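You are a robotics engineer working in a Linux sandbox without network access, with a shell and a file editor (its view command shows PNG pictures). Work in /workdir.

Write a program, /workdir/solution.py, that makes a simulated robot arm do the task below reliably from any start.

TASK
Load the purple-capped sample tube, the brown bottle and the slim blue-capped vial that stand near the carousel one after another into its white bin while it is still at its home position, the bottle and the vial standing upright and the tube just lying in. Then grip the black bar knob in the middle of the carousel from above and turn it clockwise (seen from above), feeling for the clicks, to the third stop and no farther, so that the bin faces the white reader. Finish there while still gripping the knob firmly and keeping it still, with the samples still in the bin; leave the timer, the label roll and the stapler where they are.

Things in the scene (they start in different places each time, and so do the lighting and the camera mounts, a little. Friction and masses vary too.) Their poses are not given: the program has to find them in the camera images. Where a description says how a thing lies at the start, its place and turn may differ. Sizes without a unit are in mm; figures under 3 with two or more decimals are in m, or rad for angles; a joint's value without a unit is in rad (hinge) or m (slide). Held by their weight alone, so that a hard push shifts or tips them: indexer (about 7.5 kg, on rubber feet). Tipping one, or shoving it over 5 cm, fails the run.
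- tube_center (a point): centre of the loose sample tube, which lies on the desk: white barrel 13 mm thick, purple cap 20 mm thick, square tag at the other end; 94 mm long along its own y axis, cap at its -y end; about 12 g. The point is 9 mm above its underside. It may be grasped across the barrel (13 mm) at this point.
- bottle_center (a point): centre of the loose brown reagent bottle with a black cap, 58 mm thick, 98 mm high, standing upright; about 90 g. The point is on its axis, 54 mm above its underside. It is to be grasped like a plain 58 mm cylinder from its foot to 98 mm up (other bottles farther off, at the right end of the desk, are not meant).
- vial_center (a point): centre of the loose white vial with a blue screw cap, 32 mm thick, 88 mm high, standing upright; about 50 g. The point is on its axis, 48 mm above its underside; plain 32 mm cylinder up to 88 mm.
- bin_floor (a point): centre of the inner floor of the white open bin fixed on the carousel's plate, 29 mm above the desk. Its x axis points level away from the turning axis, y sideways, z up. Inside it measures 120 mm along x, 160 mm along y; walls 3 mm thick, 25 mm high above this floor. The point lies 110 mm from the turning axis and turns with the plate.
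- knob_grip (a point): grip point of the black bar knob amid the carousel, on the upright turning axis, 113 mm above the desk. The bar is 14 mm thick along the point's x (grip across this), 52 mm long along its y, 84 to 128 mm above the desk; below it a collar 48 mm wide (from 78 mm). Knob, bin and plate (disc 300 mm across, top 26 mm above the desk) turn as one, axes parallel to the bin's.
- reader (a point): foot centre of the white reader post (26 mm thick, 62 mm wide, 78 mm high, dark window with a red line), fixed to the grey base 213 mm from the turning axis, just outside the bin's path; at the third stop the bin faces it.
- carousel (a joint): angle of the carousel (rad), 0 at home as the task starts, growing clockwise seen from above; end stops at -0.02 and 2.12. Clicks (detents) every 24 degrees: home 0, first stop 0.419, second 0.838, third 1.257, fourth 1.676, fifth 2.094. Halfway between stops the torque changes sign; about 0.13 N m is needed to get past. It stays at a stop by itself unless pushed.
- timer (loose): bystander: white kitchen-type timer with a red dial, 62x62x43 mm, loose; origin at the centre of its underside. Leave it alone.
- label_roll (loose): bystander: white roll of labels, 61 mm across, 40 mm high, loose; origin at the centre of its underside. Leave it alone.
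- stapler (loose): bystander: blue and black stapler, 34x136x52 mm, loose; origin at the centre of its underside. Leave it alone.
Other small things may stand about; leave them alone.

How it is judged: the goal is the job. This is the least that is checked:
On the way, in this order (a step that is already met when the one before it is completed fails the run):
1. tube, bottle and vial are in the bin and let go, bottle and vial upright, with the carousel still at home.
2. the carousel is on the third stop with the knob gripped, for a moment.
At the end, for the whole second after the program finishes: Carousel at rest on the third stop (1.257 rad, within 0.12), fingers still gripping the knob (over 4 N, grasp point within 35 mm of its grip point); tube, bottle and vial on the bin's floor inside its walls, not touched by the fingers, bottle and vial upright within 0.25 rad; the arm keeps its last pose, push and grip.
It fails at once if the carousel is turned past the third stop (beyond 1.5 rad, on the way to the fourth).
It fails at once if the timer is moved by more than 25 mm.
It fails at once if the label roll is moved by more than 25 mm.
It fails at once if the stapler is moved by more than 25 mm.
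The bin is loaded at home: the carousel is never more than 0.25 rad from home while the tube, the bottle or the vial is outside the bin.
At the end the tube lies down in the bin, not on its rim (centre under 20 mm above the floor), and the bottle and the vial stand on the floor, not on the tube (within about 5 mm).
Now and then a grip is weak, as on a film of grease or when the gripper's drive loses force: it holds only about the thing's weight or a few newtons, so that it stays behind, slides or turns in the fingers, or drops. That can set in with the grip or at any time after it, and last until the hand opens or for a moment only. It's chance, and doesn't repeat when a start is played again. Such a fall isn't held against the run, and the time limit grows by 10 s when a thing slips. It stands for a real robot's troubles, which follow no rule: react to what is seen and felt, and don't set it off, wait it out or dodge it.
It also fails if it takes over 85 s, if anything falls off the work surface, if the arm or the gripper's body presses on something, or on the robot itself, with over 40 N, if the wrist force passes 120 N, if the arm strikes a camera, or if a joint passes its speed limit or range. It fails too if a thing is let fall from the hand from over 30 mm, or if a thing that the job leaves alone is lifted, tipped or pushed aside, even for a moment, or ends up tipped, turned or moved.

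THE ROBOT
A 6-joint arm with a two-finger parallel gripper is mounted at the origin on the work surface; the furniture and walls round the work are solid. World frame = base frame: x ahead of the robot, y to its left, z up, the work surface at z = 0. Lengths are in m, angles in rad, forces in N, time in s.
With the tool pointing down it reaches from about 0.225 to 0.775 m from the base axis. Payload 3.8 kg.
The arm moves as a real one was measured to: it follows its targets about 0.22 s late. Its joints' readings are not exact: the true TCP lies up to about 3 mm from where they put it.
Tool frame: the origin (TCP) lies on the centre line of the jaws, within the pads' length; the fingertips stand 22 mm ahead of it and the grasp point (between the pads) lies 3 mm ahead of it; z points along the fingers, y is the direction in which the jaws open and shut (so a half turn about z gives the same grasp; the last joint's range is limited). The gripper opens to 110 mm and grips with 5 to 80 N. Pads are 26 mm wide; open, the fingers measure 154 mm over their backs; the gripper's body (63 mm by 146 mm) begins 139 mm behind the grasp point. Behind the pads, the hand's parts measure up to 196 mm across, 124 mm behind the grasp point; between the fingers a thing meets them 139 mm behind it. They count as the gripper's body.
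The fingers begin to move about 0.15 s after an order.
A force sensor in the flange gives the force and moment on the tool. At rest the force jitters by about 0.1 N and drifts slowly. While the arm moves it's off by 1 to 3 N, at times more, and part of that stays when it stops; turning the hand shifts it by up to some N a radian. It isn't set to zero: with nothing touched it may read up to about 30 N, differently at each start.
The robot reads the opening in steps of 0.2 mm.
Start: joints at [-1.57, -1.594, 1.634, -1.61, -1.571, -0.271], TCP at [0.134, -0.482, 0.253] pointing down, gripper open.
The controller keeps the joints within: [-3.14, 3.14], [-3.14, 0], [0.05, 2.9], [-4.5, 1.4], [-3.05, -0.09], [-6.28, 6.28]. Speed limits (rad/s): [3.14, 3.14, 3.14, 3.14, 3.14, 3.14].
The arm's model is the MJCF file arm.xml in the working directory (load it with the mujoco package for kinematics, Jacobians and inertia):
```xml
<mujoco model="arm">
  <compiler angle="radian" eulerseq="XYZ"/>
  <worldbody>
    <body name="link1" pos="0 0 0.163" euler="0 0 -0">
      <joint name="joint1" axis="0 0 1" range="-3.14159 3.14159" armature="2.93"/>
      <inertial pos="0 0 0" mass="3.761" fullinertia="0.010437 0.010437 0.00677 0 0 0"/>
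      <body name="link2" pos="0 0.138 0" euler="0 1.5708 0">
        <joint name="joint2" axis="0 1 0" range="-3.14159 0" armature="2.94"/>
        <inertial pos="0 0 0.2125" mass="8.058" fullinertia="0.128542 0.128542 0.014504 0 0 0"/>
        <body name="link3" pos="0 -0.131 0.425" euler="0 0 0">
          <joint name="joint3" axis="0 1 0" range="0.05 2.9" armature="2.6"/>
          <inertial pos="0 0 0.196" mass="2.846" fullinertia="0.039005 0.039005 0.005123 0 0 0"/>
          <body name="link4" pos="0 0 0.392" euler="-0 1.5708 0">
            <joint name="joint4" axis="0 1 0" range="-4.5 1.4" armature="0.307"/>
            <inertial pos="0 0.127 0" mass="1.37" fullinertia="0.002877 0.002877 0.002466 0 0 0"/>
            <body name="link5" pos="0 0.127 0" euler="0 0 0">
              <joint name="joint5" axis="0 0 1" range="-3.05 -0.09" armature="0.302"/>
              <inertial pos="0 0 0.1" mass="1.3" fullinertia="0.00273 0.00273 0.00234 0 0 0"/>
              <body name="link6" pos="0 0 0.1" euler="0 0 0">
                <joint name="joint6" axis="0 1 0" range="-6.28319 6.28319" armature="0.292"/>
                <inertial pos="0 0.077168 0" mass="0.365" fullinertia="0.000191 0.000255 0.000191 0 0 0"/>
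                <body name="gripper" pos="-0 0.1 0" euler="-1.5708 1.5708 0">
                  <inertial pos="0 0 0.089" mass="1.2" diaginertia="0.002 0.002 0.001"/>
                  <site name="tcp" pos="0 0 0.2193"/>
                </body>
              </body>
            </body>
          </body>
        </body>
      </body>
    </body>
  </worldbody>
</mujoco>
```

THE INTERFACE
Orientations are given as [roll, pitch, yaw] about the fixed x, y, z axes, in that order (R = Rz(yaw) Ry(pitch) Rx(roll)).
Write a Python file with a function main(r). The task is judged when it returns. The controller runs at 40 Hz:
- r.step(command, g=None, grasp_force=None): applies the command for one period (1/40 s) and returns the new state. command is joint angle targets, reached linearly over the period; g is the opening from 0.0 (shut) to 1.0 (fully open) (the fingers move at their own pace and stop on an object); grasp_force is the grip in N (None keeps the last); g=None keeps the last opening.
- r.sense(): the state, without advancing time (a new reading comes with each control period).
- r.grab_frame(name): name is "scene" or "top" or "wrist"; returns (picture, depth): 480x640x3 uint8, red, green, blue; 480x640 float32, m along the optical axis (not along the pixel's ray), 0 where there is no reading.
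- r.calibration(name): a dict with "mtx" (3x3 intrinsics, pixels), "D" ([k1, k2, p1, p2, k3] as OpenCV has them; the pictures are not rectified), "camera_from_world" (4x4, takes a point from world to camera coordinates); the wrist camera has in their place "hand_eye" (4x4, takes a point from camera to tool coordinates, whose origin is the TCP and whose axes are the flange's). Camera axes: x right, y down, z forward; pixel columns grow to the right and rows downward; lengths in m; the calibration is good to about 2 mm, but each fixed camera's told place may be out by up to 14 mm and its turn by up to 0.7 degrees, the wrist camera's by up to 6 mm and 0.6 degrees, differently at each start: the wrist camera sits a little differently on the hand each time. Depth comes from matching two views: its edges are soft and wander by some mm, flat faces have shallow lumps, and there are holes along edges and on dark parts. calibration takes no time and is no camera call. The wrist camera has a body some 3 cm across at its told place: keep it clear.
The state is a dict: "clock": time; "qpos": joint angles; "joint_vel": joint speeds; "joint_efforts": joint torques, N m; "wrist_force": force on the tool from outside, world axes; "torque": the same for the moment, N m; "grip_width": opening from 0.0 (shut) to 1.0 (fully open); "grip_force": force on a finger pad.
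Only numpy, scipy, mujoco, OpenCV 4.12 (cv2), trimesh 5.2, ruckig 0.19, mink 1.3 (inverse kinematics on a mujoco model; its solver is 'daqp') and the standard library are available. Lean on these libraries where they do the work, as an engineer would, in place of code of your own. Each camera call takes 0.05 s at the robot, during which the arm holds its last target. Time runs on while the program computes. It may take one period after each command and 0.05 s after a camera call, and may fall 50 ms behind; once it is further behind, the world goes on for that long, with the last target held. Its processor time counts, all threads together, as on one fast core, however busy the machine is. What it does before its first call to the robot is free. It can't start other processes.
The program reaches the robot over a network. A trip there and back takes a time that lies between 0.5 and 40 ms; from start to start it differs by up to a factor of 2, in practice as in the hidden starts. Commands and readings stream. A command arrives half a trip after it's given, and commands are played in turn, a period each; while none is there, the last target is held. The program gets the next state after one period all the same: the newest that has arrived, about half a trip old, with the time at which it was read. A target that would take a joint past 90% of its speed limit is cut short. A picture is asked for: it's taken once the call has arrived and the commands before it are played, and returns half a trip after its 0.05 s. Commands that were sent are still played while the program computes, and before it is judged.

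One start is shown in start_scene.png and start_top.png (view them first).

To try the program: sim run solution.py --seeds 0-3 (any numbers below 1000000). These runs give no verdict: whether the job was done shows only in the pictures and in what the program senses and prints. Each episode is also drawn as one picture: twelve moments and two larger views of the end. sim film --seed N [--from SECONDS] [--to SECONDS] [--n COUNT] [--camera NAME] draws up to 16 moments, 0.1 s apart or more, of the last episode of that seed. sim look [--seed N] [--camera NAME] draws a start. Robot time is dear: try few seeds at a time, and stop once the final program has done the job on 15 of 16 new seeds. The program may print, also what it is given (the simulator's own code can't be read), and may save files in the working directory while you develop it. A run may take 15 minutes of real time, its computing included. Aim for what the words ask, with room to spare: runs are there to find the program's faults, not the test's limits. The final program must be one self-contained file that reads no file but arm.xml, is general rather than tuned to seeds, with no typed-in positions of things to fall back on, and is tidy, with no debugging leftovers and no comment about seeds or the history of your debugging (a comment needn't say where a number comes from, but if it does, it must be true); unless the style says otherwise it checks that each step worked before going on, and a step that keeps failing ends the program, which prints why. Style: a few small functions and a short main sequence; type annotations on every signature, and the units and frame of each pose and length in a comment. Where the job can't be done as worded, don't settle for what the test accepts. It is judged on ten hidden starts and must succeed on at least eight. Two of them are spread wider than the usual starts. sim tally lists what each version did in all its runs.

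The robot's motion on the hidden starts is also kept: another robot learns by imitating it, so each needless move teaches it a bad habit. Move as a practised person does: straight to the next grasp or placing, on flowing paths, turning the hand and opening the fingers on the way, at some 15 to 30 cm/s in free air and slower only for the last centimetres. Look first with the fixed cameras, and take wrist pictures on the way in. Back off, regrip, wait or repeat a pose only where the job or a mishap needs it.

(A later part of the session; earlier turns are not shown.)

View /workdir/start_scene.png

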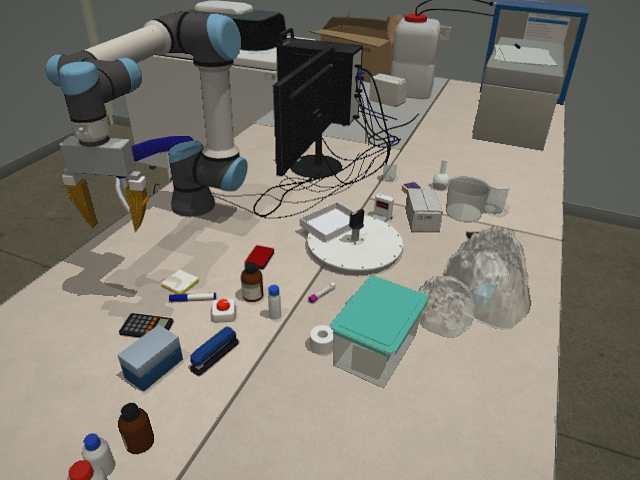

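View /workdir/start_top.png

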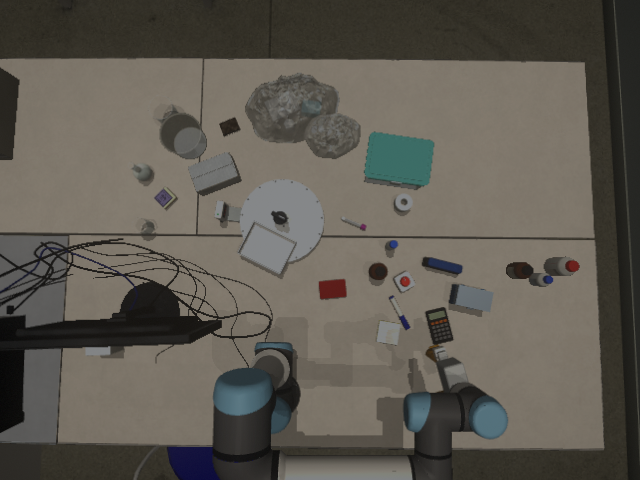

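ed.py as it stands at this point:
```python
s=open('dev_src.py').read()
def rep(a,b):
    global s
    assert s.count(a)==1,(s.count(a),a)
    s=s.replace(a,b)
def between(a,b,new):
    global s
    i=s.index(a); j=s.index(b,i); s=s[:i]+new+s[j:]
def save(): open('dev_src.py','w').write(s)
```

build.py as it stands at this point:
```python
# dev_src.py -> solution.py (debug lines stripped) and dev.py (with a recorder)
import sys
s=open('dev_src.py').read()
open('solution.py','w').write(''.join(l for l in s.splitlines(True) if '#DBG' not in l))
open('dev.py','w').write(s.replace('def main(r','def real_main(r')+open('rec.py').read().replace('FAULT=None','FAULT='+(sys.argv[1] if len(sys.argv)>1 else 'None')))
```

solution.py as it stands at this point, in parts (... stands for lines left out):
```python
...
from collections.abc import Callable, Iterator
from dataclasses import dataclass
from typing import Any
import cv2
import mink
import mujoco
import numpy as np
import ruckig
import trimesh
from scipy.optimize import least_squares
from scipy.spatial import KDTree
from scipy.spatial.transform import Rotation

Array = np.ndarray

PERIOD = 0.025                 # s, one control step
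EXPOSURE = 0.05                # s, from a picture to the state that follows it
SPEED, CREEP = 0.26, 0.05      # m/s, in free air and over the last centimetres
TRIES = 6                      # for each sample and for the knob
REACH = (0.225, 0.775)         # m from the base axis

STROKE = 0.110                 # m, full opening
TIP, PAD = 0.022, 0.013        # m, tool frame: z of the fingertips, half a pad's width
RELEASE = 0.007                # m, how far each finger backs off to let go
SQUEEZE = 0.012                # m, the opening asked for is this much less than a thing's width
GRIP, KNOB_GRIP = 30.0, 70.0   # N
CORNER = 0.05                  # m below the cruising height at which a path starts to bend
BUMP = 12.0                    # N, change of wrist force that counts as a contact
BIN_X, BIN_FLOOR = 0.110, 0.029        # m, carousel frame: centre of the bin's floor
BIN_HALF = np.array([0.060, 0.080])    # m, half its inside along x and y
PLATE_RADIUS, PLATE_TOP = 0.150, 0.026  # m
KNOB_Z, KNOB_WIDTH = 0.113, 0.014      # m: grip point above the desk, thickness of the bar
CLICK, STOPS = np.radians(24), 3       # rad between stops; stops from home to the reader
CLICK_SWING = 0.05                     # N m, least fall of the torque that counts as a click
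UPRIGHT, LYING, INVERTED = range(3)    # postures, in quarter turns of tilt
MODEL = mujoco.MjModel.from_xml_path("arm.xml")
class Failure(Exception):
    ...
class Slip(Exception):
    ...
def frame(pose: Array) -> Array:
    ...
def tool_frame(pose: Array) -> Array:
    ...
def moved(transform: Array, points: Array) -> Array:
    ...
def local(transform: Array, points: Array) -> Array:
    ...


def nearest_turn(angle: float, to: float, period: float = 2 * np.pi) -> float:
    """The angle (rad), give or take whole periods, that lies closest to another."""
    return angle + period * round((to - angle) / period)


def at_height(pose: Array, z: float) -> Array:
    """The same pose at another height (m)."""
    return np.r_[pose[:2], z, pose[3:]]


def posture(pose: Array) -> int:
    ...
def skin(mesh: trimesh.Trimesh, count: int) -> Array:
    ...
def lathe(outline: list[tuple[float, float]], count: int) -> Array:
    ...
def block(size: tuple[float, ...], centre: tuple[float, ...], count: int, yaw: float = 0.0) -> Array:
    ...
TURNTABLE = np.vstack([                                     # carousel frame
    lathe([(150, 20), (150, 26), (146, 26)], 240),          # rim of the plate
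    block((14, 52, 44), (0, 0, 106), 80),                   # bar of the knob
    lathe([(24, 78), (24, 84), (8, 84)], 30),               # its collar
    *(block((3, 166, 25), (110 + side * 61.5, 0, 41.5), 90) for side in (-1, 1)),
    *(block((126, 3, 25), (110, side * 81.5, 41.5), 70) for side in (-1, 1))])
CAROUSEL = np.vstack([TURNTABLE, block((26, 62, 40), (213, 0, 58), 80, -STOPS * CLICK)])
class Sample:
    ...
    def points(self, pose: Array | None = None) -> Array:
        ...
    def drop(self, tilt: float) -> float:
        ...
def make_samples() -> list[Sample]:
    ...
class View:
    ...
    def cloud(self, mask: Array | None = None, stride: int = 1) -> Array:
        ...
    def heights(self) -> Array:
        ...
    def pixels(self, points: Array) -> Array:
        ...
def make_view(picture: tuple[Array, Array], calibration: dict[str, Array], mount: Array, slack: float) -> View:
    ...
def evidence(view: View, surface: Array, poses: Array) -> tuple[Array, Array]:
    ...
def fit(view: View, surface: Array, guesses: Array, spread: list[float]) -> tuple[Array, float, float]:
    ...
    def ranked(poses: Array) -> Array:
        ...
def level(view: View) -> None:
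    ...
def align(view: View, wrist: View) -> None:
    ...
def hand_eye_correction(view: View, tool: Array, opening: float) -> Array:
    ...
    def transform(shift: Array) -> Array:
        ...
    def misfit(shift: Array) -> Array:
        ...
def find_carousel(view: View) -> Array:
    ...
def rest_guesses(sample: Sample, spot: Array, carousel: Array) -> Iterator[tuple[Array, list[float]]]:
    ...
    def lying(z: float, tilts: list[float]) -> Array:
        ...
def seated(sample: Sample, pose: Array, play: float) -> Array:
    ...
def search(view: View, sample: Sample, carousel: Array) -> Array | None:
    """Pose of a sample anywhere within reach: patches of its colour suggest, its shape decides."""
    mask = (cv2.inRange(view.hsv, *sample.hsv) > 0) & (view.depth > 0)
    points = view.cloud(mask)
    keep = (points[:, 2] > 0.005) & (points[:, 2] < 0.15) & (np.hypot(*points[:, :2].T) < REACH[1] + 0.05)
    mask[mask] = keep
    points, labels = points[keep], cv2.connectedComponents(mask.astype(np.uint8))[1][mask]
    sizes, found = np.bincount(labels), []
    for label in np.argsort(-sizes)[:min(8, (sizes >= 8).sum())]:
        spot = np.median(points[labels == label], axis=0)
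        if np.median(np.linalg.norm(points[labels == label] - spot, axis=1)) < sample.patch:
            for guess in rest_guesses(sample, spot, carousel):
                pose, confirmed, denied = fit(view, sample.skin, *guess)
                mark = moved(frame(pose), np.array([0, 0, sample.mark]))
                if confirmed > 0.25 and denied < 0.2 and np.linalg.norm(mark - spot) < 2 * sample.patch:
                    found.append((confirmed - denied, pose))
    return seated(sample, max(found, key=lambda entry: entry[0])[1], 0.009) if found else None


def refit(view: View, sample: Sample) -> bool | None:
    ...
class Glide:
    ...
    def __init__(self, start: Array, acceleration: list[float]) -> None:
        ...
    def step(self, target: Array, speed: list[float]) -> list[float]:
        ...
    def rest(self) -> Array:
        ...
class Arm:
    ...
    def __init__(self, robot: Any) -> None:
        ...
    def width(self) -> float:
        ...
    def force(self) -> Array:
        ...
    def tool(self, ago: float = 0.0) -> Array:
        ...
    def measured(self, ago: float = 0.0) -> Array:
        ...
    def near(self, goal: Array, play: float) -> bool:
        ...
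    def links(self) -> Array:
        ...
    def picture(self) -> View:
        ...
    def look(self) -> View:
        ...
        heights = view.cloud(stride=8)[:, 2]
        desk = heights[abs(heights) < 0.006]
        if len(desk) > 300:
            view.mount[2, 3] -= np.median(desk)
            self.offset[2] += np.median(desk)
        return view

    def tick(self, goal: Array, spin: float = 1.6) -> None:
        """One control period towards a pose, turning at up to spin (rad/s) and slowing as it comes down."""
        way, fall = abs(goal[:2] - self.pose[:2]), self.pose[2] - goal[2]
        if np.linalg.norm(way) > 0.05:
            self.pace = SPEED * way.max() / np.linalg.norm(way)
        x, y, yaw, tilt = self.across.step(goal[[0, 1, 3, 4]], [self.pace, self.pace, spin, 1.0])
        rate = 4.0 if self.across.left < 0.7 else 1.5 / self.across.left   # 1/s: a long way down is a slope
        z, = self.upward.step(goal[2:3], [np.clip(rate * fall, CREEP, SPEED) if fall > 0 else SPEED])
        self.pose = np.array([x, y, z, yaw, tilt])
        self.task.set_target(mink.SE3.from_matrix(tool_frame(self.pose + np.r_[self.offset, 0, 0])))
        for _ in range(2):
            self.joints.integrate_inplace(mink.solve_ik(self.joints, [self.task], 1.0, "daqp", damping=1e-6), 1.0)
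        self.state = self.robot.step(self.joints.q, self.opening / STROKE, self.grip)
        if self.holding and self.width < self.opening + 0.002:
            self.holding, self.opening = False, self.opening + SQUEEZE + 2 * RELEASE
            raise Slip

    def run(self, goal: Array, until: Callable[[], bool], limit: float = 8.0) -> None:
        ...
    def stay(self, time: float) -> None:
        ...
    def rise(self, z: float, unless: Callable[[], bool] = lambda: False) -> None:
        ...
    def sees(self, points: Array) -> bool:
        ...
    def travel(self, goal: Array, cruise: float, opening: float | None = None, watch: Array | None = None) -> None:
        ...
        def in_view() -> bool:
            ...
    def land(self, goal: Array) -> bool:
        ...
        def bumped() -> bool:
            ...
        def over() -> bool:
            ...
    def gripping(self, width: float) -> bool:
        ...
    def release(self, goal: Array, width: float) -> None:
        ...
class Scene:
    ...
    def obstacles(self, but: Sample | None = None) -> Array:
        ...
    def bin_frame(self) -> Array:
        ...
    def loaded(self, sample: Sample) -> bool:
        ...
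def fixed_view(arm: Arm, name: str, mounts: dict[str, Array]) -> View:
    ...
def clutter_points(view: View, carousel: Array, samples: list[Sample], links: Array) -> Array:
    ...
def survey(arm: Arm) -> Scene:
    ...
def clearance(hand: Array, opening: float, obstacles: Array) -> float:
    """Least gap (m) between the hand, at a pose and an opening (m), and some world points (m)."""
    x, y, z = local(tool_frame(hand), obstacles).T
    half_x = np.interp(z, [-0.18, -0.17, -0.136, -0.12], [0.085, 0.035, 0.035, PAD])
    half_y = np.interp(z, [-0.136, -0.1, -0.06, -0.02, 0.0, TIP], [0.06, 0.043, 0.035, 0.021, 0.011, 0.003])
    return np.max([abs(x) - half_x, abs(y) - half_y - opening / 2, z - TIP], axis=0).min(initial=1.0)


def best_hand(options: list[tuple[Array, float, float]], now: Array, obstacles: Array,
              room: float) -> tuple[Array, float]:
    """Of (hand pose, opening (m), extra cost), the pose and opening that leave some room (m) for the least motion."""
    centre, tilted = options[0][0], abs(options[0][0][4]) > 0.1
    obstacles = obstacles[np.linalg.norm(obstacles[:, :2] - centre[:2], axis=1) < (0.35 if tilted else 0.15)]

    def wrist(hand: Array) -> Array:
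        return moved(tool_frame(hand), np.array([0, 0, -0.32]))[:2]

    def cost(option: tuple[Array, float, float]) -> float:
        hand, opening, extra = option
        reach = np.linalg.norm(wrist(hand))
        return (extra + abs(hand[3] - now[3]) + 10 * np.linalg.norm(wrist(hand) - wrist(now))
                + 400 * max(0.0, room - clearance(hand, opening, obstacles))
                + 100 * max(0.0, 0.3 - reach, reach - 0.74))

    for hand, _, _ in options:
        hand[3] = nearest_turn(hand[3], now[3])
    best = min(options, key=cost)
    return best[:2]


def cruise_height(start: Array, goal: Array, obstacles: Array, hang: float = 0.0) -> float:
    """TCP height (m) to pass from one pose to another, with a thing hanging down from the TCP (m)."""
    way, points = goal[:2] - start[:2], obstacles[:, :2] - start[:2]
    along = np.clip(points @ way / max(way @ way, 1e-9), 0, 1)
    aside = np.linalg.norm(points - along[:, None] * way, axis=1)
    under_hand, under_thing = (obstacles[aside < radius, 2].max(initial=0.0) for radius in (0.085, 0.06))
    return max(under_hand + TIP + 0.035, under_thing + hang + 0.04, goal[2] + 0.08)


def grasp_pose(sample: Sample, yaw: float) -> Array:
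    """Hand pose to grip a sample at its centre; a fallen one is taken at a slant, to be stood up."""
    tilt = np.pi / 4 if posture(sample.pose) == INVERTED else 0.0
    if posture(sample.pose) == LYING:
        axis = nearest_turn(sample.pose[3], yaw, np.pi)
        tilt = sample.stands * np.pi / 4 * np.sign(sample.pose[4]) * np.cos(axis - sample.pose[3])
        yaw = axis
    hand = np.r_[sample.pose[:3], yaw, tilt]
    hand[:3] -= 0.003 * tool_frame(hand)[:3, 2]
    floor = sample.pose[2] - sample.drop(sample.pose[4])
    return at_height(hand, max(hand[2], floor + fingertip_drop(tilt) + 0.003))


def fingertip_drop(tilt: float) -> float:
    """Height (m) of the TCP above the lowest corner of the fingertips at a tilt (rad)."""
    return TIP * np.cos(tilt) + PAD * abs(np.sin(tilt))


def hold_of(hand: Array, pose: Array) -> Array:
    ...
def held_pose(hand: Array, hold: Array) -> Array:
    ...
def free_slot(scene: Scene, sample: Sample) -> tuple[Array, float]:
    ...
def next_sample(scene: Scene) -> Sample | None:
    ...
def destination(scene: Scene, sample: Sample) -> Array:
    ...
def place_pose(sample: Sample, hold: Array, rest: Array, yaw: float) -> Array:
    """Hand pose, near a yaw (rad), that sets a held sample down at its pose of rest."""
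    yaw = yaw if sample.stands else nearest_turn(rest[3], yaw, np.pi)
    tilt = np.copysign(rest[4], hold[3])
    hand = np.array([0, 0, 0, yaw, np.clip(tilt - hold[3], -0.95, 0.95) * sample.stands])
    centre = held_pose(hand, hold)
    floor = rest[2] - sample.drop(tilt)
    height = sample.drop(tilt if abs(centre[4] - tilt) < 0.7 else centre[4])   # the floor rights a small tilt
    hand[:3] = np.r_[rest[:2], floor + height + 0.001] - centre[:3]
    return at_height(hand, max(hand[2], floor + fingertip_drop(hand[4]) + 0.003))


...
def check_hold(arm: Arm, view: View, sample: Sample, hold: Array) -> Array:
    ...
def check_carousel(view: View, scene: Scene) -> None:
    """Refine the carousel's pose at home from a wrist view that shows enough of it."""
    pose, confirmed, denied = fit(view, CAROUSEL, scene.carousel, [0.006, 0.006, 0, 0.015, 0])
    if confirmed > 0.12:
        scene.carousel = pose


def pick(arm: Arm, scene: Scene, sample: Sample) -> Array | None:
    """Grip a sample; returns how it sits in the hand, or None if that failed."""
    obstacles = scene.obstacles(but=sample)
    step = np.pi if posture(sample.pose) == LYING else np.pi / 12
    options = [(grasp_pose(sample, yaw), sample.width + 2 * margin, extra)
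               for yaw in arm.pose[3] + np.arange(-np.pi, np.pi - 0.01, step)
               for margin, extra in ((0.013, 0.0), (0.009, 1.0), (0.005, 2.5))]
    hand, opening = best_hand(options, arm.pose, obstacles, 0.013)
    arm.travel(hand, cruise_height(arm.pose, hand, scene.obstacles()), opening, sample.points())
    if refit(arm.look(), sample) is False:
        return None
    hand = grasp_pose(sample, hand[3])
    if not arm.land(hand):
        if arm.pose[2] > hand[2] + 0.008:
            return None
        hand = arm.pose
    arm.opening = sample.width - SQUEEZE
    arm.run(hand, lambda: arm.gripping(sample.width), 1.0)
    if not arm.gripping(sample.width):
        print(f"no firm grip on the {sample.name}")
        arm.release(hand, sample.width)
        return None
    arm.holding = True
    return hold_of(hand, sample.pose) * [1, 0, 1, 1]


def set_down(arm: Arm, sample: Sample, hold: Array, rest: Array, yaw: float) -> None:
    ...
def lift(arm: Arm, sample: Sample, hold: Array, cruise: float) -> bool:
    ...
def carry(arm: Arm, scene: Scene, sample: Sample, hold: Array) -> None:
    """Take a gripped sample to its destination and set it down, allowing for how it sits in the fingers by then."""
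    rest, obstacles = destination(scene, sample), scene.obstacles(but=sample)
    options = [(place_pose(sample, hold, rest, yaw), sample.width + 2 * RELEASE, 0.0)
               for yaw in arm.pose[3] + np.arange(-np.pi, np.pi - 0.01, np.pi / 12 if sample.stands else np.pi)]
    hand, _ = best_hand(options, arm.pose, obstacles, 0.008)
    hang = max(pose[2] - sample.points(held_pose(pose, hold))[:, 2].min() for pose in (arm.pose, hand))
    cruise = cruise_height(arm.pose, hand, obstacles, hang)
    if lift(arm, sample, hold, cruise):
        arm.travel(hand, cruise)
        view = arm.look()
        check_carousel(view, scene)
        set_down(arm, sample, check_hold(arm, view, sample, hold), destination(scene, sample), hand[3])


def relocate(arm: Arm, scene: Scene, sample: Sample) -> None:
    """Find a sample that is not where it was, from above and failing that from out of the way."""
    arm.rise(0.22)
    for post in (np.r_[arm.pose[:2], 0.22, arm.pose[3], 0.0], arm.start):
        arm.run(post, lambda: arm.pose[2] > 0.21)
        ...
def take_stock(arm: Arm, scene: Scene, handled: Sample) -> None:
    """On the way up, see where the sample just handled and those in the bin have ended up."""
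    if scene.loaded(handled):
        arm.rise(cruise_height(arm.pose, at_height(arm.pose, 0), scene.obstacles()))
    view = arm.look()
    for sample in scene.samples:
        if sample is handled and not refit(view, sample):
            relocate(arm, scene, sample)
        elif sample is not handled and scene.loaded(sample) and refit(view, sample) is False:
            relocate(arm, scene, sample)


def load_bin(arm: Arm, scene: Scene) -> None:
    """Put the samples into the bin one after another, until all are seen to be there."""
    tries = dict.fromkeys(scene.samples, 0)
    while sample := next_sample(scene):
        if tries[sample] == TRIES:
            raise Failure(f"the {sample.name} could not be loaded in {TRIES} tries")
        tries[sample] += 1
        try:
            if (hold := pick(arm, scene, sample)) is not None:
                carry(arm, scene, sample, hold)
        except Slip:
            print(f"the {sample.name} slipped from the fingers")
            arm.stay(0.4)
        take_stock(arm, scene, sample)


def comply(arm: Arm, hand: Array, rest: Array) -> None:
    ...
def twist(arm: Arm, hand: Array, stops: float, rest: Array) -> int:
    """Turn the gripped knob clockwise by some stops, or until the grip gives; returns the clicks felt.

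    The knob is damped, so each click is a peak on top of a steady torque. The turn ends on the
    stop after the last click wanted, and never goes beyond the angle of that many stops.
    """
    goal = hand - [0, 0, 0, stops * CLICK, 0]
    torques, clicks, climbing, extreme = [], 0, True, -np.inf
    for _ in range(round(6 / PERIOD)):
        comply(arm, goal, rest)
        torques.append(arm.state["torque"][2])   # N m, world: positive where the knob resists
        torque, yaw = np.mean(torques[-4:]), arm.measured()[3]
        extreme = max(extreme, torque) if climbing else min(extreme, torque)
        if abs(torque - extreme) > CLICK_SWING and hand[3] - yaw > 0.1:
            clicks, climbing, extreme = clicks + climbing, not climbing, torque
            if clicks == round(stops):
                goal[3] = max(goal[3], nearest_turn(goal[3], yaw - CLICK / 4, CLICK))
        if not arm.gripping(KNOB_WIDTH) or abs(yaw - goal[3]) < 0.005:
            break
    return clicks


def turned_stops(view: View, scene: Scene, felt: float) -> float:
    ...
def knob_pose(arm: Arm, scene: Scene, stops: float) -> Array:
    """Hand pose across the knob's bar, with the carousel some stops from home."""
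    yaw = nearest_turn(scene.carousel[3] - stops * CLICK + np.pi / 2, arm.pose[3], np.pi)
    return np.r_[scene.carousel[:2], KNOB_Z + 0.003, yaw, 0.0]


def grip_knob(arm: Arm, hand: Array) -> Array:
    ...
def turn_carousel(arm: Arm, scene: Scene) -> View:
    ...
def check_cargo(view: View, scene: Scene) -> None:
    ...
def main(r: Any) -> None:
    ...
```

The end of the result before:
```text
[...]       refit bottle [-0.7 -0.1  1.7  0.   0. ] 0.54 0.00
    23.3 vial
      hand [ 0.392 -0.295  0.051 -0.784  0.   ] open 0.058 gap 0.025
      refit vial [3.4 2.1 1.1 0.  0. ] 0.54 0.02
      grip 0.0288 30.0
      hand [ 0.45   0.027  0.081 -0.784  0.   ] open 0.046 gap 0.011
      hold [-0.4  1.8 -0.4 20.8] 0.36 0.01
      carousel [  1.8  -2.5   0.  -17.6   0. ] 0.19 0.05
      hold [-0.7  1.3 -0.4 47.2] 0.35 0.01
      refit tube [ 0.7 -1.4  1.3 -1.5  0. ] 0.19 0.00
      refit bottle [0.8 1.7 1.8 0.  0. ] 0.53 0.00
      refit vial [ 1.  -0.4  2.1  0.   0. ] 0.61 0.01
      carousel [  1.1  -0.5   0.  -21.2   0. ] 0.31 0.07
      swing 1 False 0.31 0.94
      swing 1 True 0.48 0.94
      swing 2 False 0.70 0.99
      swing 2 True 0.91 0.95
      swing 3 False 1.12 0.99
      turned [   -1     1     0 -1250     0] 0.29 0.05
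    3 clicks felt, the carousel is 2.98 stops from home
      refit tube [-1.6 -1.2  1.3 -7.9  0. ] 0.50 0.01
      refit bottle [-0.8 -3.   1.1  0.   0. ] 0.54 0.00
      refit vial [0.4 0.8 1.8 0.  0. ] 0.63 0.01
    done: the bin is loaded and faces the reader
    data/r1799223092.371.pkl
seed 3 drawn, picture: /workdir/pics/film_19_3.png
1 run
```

```bash
cd /workdir; sim film --seed 3 --from 14.5 --to 25.5 --n 16
```

View /workdir/pics/part_3_0.png

```text
picture: /workdir/pics/part_1_3.png
```

```text
The path /workdir/pics/part_3_0.png does not exist. Please provide a valid path.
```

View /workdir/pics/part_1_3.png

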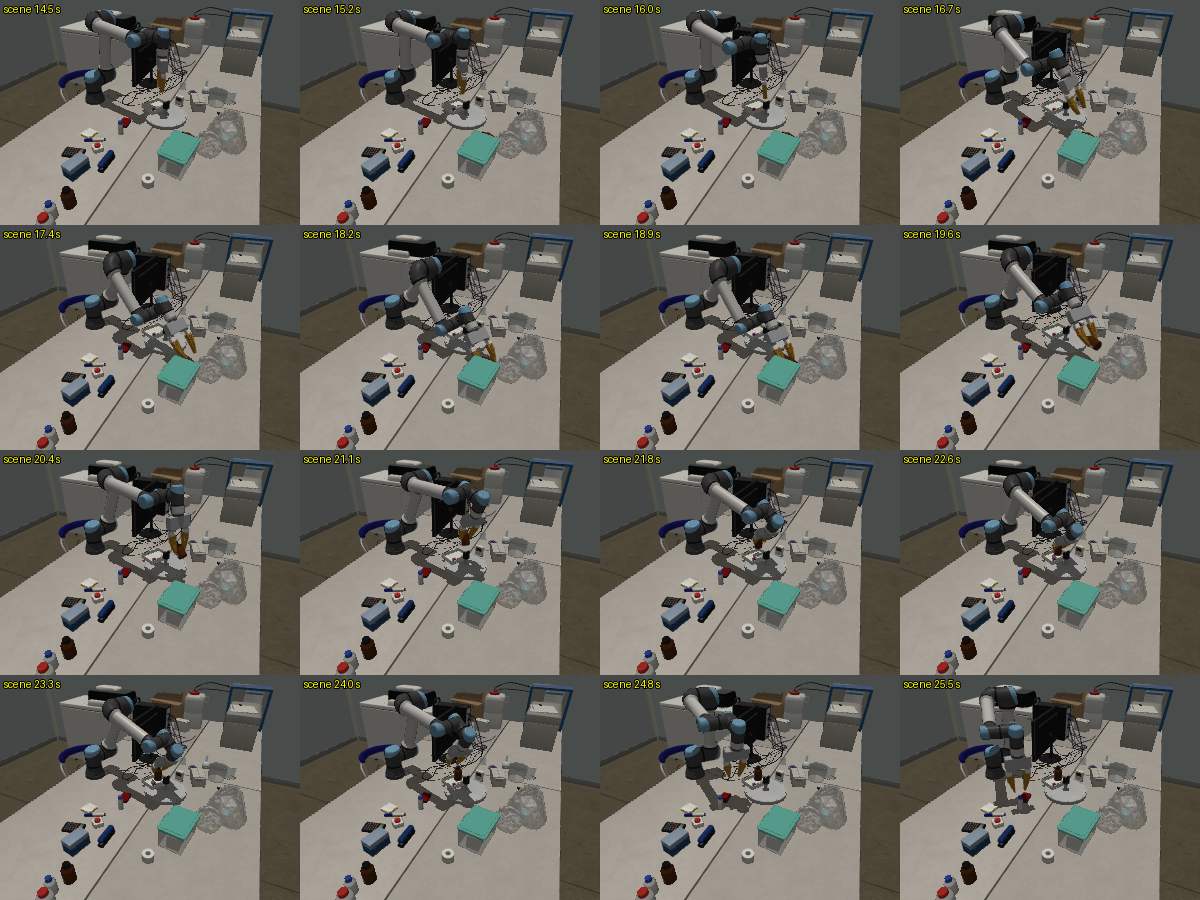

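```bash
cd /workdir; python - <<'E'
from ed import *
rep("REACH = (0.225, 0.775)         # m from the base axis","REACH = 0.87                   # m from the base axis, with the hand at a slant")
rep("REACH[1] + 0.05","REACH")
rep('''        self.state = self.robot.step(''','''        if np.linalg.norm(self.task.compute_error(self.joints)) > 0.01:
            raise Failure(f"the pose {goal.round(3)} is out of reach")
        self.state = self.robot.step(''')
save()
s=open('rec.py').read()
s=s.replace("\nFAULT=None\n",'''
def weak_knob(when,dur):
    st={}
    def f(s,q,g,force):
        if not s.log: return g,force
        x=s.log[-1][2]
        if 't' not in st and x['grip_force']>60: st['t']=x['clock']
        if 't' in st and x['clock']-st['t']>when and g>0: st['over']=1
        if 't' in st and 'over' not in st and when<x['clock']-st['t']<when+dur: return g,5.
        return g,force
    return f
def many(*fs):
    def f(s,q,g,force):
        for h in fs: g,force=h(s,q,g,force)
        return g,force
    return f
FAULT=None
''')
open('rec.py','w').write(s)
E
python build.py "many(drop(.011,1.6),drop(.030,1.2),weak_knob(1.5,99))"; sim run dev.py --seeds 4-5
```

```text
seed 4: ran (47.35 s, 0.31 s of it while the program computed)
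  peaks (forces smoothed over 0.04 s; joint_speed as a share of its limit): {'wrist_N': 23.43, 'joint_speed': 0.8}
  printed:
      tube [ 0.443 -0.324  0.009  2.154  1.571]
      bottle [ 0.444 -0.454  0.054  0.     0.   ]
      vial [ 0.591 -0.237  0.048  0.     0.   ]
    0.1 tube
      hand [ 0.443 -0.324  0.025  2.154  0.   ] open 0.039 gap 0.067
      refit tube [ 2.9  4.8  0.4 58.   0. ] 0.47 0.01
      grip 0.0098 30.0
      hand [0.488 0.079 0.055 0.916 0.   ] open 0.027 gap 0.006
      hold [  0.2   0.9  -1.  -10.6] 0.30 0.00
    the tube slipped from the fingers
      refit tube [ -1.1  -0.8  -0.2 -17.3   0. ] 0.00 0.00
      relocate [ 0.45779937 -0.12692197  0.02159829  1.07813483  1.23191845]
      relocate [ 0.45772789 -0.12738019  0.02127166  1.08568458  1.23029877]
    7.1 tube
      hand [ 0.458 -0.127  0.026  1.086  0.   ] open 0.039 gap 0.020
      refit tube [-0.  -2.8  0.6 18.3 -0. ] 0.66 0.00
      grip 0.0098 30.0
      hand [0.488 0.079 0.054 0.916 0.   ] open 0.027 gap 0.006
      hold [ 2.8  0.8 -0.9 -6.9] 0.29 0.00
      carousel [ 0.6 12.5  0.  40.1  0. ] 0.18 0.04
      hold [ 3.2  0.4 -1.   0.5] 0.28 0.00
      refit tube [  2.9   3.4   0.1 -12.7   0. ] 0.59 0.00
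    13.5 bottle
      hand [ 0.444 -0.454  0.057  0.957  0.   ] open 0.084 gap 0.066
      refit bottle [1.7 1.7 1.2 0.  0. ] 0.55 0.00
      grip 0.0555 30.0
      hand [0.468 0.151 0.087 0.957 0.   ] open 0.072 gap 0.012
      hold [ 2.6  0.8 -1.4  4. ] 0.43 0.00
      carousel [ 1.4 -0.3  0.  19.1  0. ] 0.27 0.07
      hold [ 2.7  0.4 -1.5 -2. ] 0.43 0.00
      refit tube [-1.  -0.4 -0.4  6.9  0. ] 0.44 0.00
      refit bottle [2.8 1.  2.5 0.  0. ] 0.52 0.00
    22.3 vial
      hand [ 0.591 -0.237  0.051  0.957  0.   ] open 0.058 gap 0.072
      refit vial [ 2.   6.8 -0.5  0.   0. ] 0.66 0.02
      grip 0.0294 30.0
      hand [0.417 0.079 0.081 0.957 0.   ] open 0.046 gap 0.010
      hold [ 0.9 -0.7 65.7 43.7] 0.46 0.01
    the grip on the vial gave way as it was lifted
      refit tube [ -1.1  -0.8  -0.2 -17.3   0. ] 0.00 0.00
      refit bottle [-1.1 -0.8 -0.2  0.   0. ] 0.00 0.00
      refit vial [ 2.1  1.6 -0.7  0.   0. ] 0.68 0.01
    26.8 vial
      hand [ 0.595 -0.229  0.051  0.957  0.   ] open 0.058 gap 0.067
      refit vial [-0.2  0.1 -0.3  0.   0. ] 0.68 0.01
      grip 0.0289 30.2
      hand [0.417 0.079 0.081 0.957 0.   ] open 0.046 gap 0.010
      hold [-1.  -0.7  0.3 44.3] 0.37 0.01
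    the vial slipped from the fingers
      refit tube [1.  1.9 0.9 1.2 0. ] 0.57 0.00
      refit bottle [0.7 2.4 2.1 0.  0. ] 0.14 0.00
      refit vial [ 25.2 -23.5   3.4   0.    0. ] 0.00 0.37
      relocate [ 0.5047252  -0.21288166  0.01598857  4.48886806  1.57079633]
      relocate [ 0.50425348 -0.21348837  0.01598857  4.49932168  1.57079633]
    31.6 vial
      hand [ 0.504 -0.216  0.028  1.358 -0.785] open 0.058 gap 0.056
      refit vial [  1.8  -0.8  -0.5 -17.9   0. ] 0.55 0.01
      grip 0.0282 30.8
      hand [ 0.42   0.068  0.08  -1.278  0.785] open 0.046 gap 0.012
      hold [ -1.   -0.4   0.4 -41.6] 0.47 0.01
      carousel [ -0.5  -0.5   0.  -31.5   0. ] 0.14 0.05
      hold [ -1.2   0.1   0.2 -37.9] 0.46 0.01
      refit tube [  0.    2.1   1.3 -23.6   0. ] 0.11 0.02
      refit bottle [1.5 1.4 2.4 0.  0. ] 0.48 0.00
      refit vial [1.2 1.5 2.7 0.  0. ] 0.63 0.01
      carousel [ 0.9 -1.3  0.   8.8  0. ] 0.28 0.06
      swing 1 False 0.32 0.92
      swing 1 True 0.49 0.92
      swing 2 False 0.52 0.74
    the grip on the knob gave way
      turned [  -1    1    0 -533    0] 0.33 0.03
    2 clicks felt, the carousel is 1.27 stops from home
    stopped: the pose [ 0.554  0.04   0.116 -3.445  0.   ] is out of reach
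    data/r1799223307.691.pkl
seed 5: ran (16.06 s, 0.24 s of it while the program computed)
  peaks (forces smoothed over 0.04 s; joint_speed as a share of its limit): {'wrist_N': 43.98, 'joint_speed': 0.51}
  printed:
      tube [ 0.581 -0.308  0.009  4.199  1.571]
      bottle [ 0.356 -0.311  0.054  0.     0.   ]
      vial [ 0.477 -0.44   0.048  0.     0.   ]
    0.1 tube
      hand [ 0.581 -0.308  0.025  1.058 -0.   ] open 0.039 gap 0.031
      refit tube [  3.5   9.5  -1.  -21.4   0. ] 0.49 0.00
      grip 0.0098 30.0
      hand [ 0.519 -0.035  0.055  0.949  0.   ] open 0.027 gap 0.006
    the tube slipped from the fingers
      refit tube [-0.7  0.3 -1.1  0.3  0. ] 0.67 0.00
    5.0 tube
      hand [ 0.584 -0.298  0.025  1.037 -0.   ] open 0.039 gap 0.032
      refit tube [-0.6 -0.7 -1.1  0.4  0. ] 0.67 0.00
      grip 0.0081 30.1
      hand [ 0.519 -0.035  0.055  0.949  0.   ] open 0.027 gap 0.006
      hold [-1.2 -1.1  1.  -5. ] 0.39 0.00
      carousel [ 5.5 10.1  0.  52.2  0. ] 0.22 0.09
      hold [2.0000e-01 1.2500e+01 3.3900e+01 1.4279e+03] 0.36 0.04
    the tube slipped from the fingers
      refit tube [-19.8 -23.5   2.2 189.7   0. ] 0.00 0.08
      relocate [ 0.578485   -0.09126339  0.03847674  5.24607271  1.57079633]
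      relocate [ 0.57878302 -0.09058379  0.03847674  5.24766784  1.57079633]
    10.6 tube
      hand [ 0.579 -0.091  0.054  2.106 -0.   ] open 0.039 gap -0.013
      refit tube [-0.9  0.6 -2.1 15.1  0. ] 0.54 0.01
      bump [-0.0023106   0.00279106  0.09156457 -0.03185527  0.00084899]
      refit tube [ -9.4   4.1  -1.6 -14.    0. ] 0.42 0.00
    12.4 tube
      hand [ 0.569 -0.086  0.054  2.107 -0.   ] open 0.039 gap -0.013
      refit tube [ 0.  -0.6 -1.7 10.6  0. ] 0.42 0.00
      bump [ 0.00761672 -0.0030973   0.08771237  0.00197947  0.00284147]
      refit tube [ -7.1   3.7  -1.5 -23.    0. ] 0.42 0.00
    13.2 tube
      hand [ 0.561 -0.083  0.054  2.095 -0.   ] open 0.039 gap -0.012
      refit tube [ -0.3   0.1  -1.7 -10.4   0. ] 0.42 0.00
      bump [ 0.00650671 -0.00379109  0.08398348  0.02108209  0.0044564 ]
      refit tube [ -7.9   4.8  -1.4 -13.4   0. ] 0.41 0.00
    14.0 tube
      hand [ 0.553 -0.078  0.054  2.071 -0.   ] open 0.039 gap -0.013
      refit tube [ 0.5 -0.3 -1.8  3.1  0. ] 0.42 0.00
      bump [ 0.0068094  -0.00446855  0.08157314  0.00684361  0.00357264]
      refit tube [ -7.8   4.6  -1.4 -20.    0. ] 0.42 0.00
    stopped: the tube could not be loaded in 6 tries
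    data/r1799223213.659.pkl
seed 4 drawn, picture: /workdir/pics/film_21_4.png
seed 5 drawn, picture: /workdir/pics/film_21_5.png
2 run
```

```bash
cd /workdir; python - <<'E'
from ed import *
rep("REACH = 0.87 ","YAWS = (-2.0, 7.2)             # rad, hand yaws that keep the last joint in range over the desk\nREACH = 0.87 ")
rep('''def at_height(''','''def hand_yaw(yaw: float, now: float, period: float = 2 * np.pi, spare: float = 0.0) -> float:
    """The yaw (rad), give or take whole periods, closest to the present one with some clockwise turn to spare."""
    return nearest_turn(yaw, np.clip(now, YAWS[0] + spare + period / 2, YAWS[1] - period / 2), period)


def at_height(''')
rep("hand[3] = nearest_turn(hand[3], now[3])","hand[3] = hand_yaw(hand[3], now[3])")
rep("yaw = nearest_turn(scene.carousel[3] - stops * CLICK + np.pi / 2, arm.pose[3], np.pi)","yaw = hand_yaw(scene.carousel[3] - stops * CLICK + np.pi / 2, arm.pose[3], np.pi, (STOPS - stops) * CLICK)")
rep("[0.006, 0.006, 0, 0.015, 0]","[0.006, 0.006, 0, 0.03, 0]")
rep("spin: float = 1.6","spin: float = 1.4"); rep("spin, 1.0])","spin, 0.8])")
rep('''    """Least gap (m) between the hand, at a pose and an opening (m), and some world points (m)."""
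''','''    """Least gap (m) between some world points (m) and the hand coming down on a pose at an opening (m)."""
    if abs(hand[4]) > 0.1:
        obstacles = np.vstack([obstacles - [0, 0, above] for above in (0, 0.02, 0.04, 0.07)])
''')
between("def best_hand(","def cruise_height(",'''def best_hand(options: list[tuple[Array, float, float]], now: Array, obstacles: Array,
              room: float) -> tuple[Array, float]:
    """Of (hand pose, opening (m), extra cost), the pose and opening that leave some room (m) for the least motion."""
    distance = np.linalg.norm(obstacles[:, :2] - options[0][0][:2], axis=1)

    def wrist(hand: Array) -> Array:
        return moved(tool_frame(hand), np.array([0, 0, -0.32]))[:2]

    def effort(option: tuple[Array, float, float]) -> float:
        hand, _, extra = option
        reach = np.linalg.norm(wrist(hand))
        return (extra + abs(hand[3] - now[3]) + 10 * np.linalg.norm(wrist(hand) - wrist(now))
                + 100 * max(0.0, 0.3 - reach, reach - 0.74))

    options = [(np.r_[hand[:3], hand_yaw(hand[3], now[3]), hand[4]], *rest) for hand, *rest in options]
    best, least = None, np.inf
    for cost, (hand, opening, _) in sorted(zip(map(effort, options), options), key=lambda entry: entry[0]):
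        if cost >= least:
            break
        gap = clearance(hand, opening, obstacles[distance < 0.15 + 0.25 * abs(hand[4])])
        cost += 400 * max(0.0, room - gap) + 3000 * max(0.0, -gap)
        if cost < least and gap > -0.008:
            best, least = (hand, opening), cost
    if best is None:
        raise Failure(f"there is no room for the hand at {options[0][0][:3].round(3)}")
    print(f"  hand {np.round(best[0], 3)} open {best[1]:.3f} gap {clearance(*best, obstacles):.3f}")  #DBG
    return best


''')
between("def grasp_pose(","def fingertip_drop(",'''def grasp_pose(sample: Sample, yaw: float, tilt: float) -> Array:
    """Hand pose to grip a sample at its centre, near a yaw and at a tilt (rad)."""
    if posture(sample.pose) == LYING:
        yaw = nearest_turn(sample.pose[3], yaw, np.pi)
    hand = np.r_[sample.pose[:3], yaw, tilt]
    hand[:3] -= 0.003 * tool_frame(hand)[:3, 2]
    floor = sample.pose[2] - sample.drop(sample.pose[4])
    return at_height(hand, max(hand[2], floor + fingertip_drop(tilt) + 0.003))


def grasp_options(sample: Sample, yaw: float) -> list[tuple[Array, float, float]]:
    """(Hand pose, opening (m), extra cost) of the ways to grip a sample, the hand being at a yaw (rad).

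    A bottle or vial that fell over is taken at a slant, so that a quarter turn of the hand rights it.
    """
    if posture(sample.pose) != LYING:
        tilt = np.pi / 4 if posture(sample.pose) == INVERTED else 0.0
        grasps = [(grasp_pose(sample, yaw + turn, tilt), 0.0) for turn in np.arange(-12, 12) * np.pi / 12]
    else:
        slants = {np.pi / 4: 0.0, 0.65: 1.0, 0.92: 1.0} if sample.stands else {0: 0, 0.45: 6, -0.45: 6, 0.8: 8, -0.8: 8}
        grasps = [(grasp_pose(sample, sample.pose[3] + flip, np.cos(flip) * np.sign(sample.pose[4]) * slant), extra)
                  for flip in (0.0, np.pi) for slant, extra in slants.items()]
    return [(hand, sample.width + 2 * margin, extra + narrow)
            for hand, extra in grasps for margin, narrow in ((0.013, 0.0), (0.009, 1.0), (0.005, 2.5))]


''')
between("    obstacles = scene.obstacles(but=sample)\n    step =","    arm.travel(hand, cruise_height(arm.pose, hand, scene.obstacles()), opening",'''    hand, opening = best_hand(grasp_options(sample, arm.pose[3]), arm.pose, scene.obstacles(but=sample), 0.013)
''')
rep("hand = grasp_pose(sample, hand[3])","hand = grasp_pose(sample, *hand[3:])")
rep('''    hand = np.array([0, 0, 0, yaw, np.clip(tilt - hold[3], -0.95, 0.95) * sample.stands])
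''','''    slant = np.clip(tilt - hold[3], -0.95, 0.95)
    hand = np.array([0, 0, 0, yaw, slant if sample.stands or abs(slant) > 0.4 else 0.0])
''')
rep("abs(centre[4] - tilt) < 0.7","abs(centre[4] - tilt) < 0.5")
between("    view = arm.look()\n    for sample in scene.samples:\n        if sample is handled","def load_bin(",'''    view = arm.look()
    if not refit(view, handled):
        relocate(arm, scene, handled)
        view = arm.look()
    for sample in scene.samples:
        if sample is not handled and scene.loaded(sample) and refit(view, sample) is False:
            relocate(arm, scene, sample)


''')
rep('''        comply(arm, goal, rest)
        torques''','''        comply(arm, goal, rest)
        if not arm.gripping(KNOB_WIDTH) or arm.near(goal, 0.005, turning=True):
            break
        torques''')
rep("arm.near(goal, 0.005, turning=True)","abs(arm.measured()[3] - goal[3]) < 0.005")
rep('''        if not arm.gripping(KNOB_WIDTH) or abs(yaw - goal[3]) < 0.005:
            break
''','')
save()
E
python plot.py data/r1799223307.691.pkl; python - <<'E'
import pickle,numpy as np
L=pickle.load(open('/workdir/data/r1799223307.691.pkl','rb'))['log']
v=np.array([s['joint_vel'] for *_,s in L]); i=abs(v).max(1).argmax(); print(L[i][2]['clock'],v[i],L[i][2]['qpos'])
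E
python build.py "many(drop(.011,1.75),drop(.030,1.9),weak_knob(1.5,99))"; sim run dev.py --seeds 4-5
```

```text
36.0667 [ 0.87173967 -0.26917077  0.15134759 -0.42135266 -0.96732897  2.51324536] [-0.747912 -1.708596  1.9425   -1.844664 -1.266984  1.799232]
seed 4: ran (32.31 s, 0.28 s of it while the program computed)
  peaks (forces smoothed over 0.04 s; joint_speed as a share of its limit): {'wrist_N': 5.14, 'joint_speed': 0.43}
  printed:
      tube [ 0.443 -0.324  0.009  2.154  1.571]
      bottle [ 0.444 -0.454  0.054  0.     0.   ]
      vial [ 0.591 -0.237  0.048  0.     0.   ]
    0.1 tube
      hand [ 0.443 -0.324  0.025  2.154  0.   ] open 0.039 gap 0.067
      refit tube [ 3.   4.9  0.3 55.7  0. ] 0.46 0.01
      grip 0.0098 30.0
      hand [0.488 0.079 0.055 0.916 0.   ] open 0.027 gap 0.006
      hold [-0.1  0.8 -1.1 -7.2] 0.30 0.00
    the tube slipped from the fingers
      refit tube [ -1.1  -0.8  -0.2 -17.3   0. ] 0.00 0.00
      relocate [ 0.44707206 -0.17690658  0.00947674  4.5140454   1.57079633]
      relocate [ 0.44623509 -0.17651848  0.00947674  4.55234772  1.57079633]
    7.4 tube
      hand [ 0.446 -0.177  0.025  1.411 -0.   ] open 0.039 gap 0.020
      refit tube [  2.1   5.3  -0.6 -18.4   0. ] 0.59 0.01
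      grip 0.0098 30.0
      hand [0.488 0.079 0.055 0.916 0.   ] open 0.027 gap 0.006
      hold [ 0.7 -0.3  0.5 43.6] 0.43 0.00
      carousel [ 1.8 14.4  0.  49.6  0. ] 0.18 0.03
      hold [ 1.1  0.3  0.6 39.4] 0.42 0.01
      refit tube [1.1 0.3 0.3 0.2 0. ] 0.58 0.01
    14.3 bottle
      hand [ 0.444 -0.454  0.057  0.966  0.   ] open 0.084 gap 0.066
      refit bottle [2.2 3.9 1.3 0.  0. ] 0.55 0.00
      grip 0.0555 30.0
      hand [0.469 0.152 0.087 0.966 0.   ] open 0.072 gap 0.012
      hold [ 0.4  0.5 -1.  -0. ] 0.44 0.00
      carousel [ 0.2 -0.4  0.   9.5  0. ] 0.28 0.07
      hold [ 0.1  0.5 -0.9  5. ] 0.42 0.00
      refit bottle [ 2.1  0.5  2.5 -0.   0. ] 0.53 0.00
      refit tube [-0.3  0.7  0.2 -1.9  0. ] 0.54 0.00
    23.1 vial
      hand [ 0.591 -0.237  0.051  0.966  0.   ] open 0.058 gap 0.075
      refit vial [ 1.7  8.7 -0.5  0.   0. ] 0.66 0.01
      grip 0.0294 30.0
      hand [0.417 0.081 0.081 0.966 0.   ] open 0.046 gap 0.010
      hold [ 0.   0.7  1.6 28.7] 0.36 0.02
      carousel [-2.   0.6  0.  -8.5  0. ] 0.20 0.03
      hold [ 1.5 -0.8 78.8  3.2] 0.60 0.03
    the vial slipped from the fingers
      refit vial [-1.1 -0.8 -0.2  0.   0. ] 0.00 0.00
      relocate [0.48086973 0.05778691 0.04498857 0.8656726  1.57079633]
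      relocate [0.48096696 0.05797767 0.04498857 0.85755697 1.57079633]
      refit tube [  7.   -3.2   0.2 -70.6   0. ] 0.16 0.09
      refit bottle [ 0.6 -0.4  3.3  0.   0. ] 0.53 0.00
    30.9 vial
    stopped: there is no room for the hand at [0.482 0.06  0.057]
    data/r1799223536.040.pkl
seed 5: ran (40.43 s, 0.19 s of it while the program computed)
  peaks (forces smoothed over 0.04 s; joint_speed as a share of its limit): {'wrist_N': 11.7, 'joint_speed': 0.6}
  printed:
      tube [ 0.581 -0.308  0.009  4.199  1.571]
      bottle [ 0.356 -0.311  0.054  0.     0.   ]
      vial [ 0.477 -0.44   0.048  0.     0.   ]
    0.1 tube
      hand [ 0.581 -0.308  0.025  1.058 -0.   ] open 0.039 gap 0.031
      refit tube [  3.6   8.8  -0.9 -19.2   0. ] 0.48 0.00
      grip 0.0098 30.0
      hand [ 0.519 -0.035  0.055  0.949  0.   ] open 0.027 gap 0.006
      hold [-1.7  0.1  2.  -7.9] 0.43 0.00
      carousel [ 5.8  9.3  0.  63.1  0. ] 0.21 0.05
      hold [-0.4 -1.1 50.3 17.5] 0.65 0.03
    the tube slipped from the fingers
      refit tube [-17.  -21.1   2.5 259.9   0. ] 0.00 0.00
      relocate [ 0.4935746  -0.02237802  0.03847674  3.08717976  1.57079633]
      relocate [ 0.49353073 -0.02242646  0.03847674  3.07696099  1.57079633]
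    8.2 bottle
      hand [ 0.356 -0.311  0.057  1.001  0.   ] open 0.084 gap 0.041
      refit bottle [2.8 1.9 1.  0.  0. ] 0.57 0.00
      grip 0.0555 31.5
      hand [0.5   0.031 0.087 1.001 0.   ] open 0.072 gap 0.012
      hold [ 0.7  1.  -0.6  0.5] 0.44 0.00
      carousel [-0.3 -1.   0.  -0.7  0. ] 0.25 0.09
      hold [ 0.3  0.3 -0.4  9. ] 0.42 0.00
      refit bottle [1.4 0.7 1.6 0.  0. ] 0.53 0.00
      refit tube [-0.2  0.4 -0.2 -1.7  0. ] 0.58 0.01
    15.5 vial
      hand [ 0.477 -0.44   0.051  1.001  0.   ] open 0.058 gap 0.044
      refit vial [4.3 0.5 0.9 0.  0. ] 0.66 0.01
      grip 0.0294 30.5
      hand [ 0.447 -0.053  0.081  1.001  0.   ] open 0.046 gap 0.009
      hold [ 0.9  1.3  0.3 46.3] 0.37 0.02
      carousel [0.4 3.2 0.  6.6 0. ] 0.12 0.01
      hold [  0.6  14.7  -2.5 -28.1] 0.09 0.52
    the vial slipped from the fingers
      refit vial [-1.1 -0.8 -0.2  0.   0. ] 0.00 0.00
      relocate [ 0.44034353 -0.24042444  0.01598857  5.25443239  1.57079633]
      relocate [ 0.44003347 -0.24000527  0.01598857  5.25241121  1.57079633]
      refit tube [ 0.2 -0.3  0.2  0.9  0. ] 0.54 0.02
      refit bottle [-0.  -1.3  2.3  0.   0. ] 0.50 0.00
    23.5 vial
      hand [ 0.441 -0.242  0.028  2.111 -0.785] open 0.058 gap 0.015
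      refit vial [-1.9  2.3 -0.1  9.6  0. ] 0.47 0.02
      grip 0.0291 24.3
      hand [ 0.454 -0.065  0.08   4.738  0.785] open 0.046 gap 0.010
      hold [ -3.6  -0.4  -0.7 -29.6] 0.50 0.01
      carousel [ 1.3 -0.2  0.   3.2  0. ] 0.32 0.05
      hold [ -3.3  -0.1  -0.5 -21.7] 0.49 0.01
      refit vial [-0.2  3.   2.5  0.   0. ] 0.63 0.01
      refit tube [ 1.  -0.4 -0.8 38.   0. ] 0.15 0.01
      refit bottle [0.3 0.3 2.3 0.  0. ] 0.53 0.00
      carousel [ -1.4   1.    0.  -13.1   0. ] 0.29 0.07
      swing 1 False 0.28 0.49
      swing 1 True 0.43 0.48
    the grip on the knob gave way
      turned [  -1    0    0 -570    0] 0.34 0.04
    1 clicks felt, the carousel is 1.36 stops from home
      swing 1 False 0.57 0.77
      turned [    0     1     0 -1259     0] 0.28 0.05
    1 clicks felt, the carousel is 3.01 stops from home
      refit tube [0.1 1.7 0.2 1.9 0. ] 0.57 0.00
      refit bottle [1.  2.1 0.9 0.  0. ] 0.56 0.00
      refit vial [-0.5  1.2 -2.1  0.   0. ] 0.48 0.00
    done: the bin is loaded and faces the reader
    data/r1799223563.699.pkl
seed 4 drawn, picture: /workdir/pics/film_23_4.png
seed 5 drawn, picture: /workdir/pics/film_23_5.png
2 run
```

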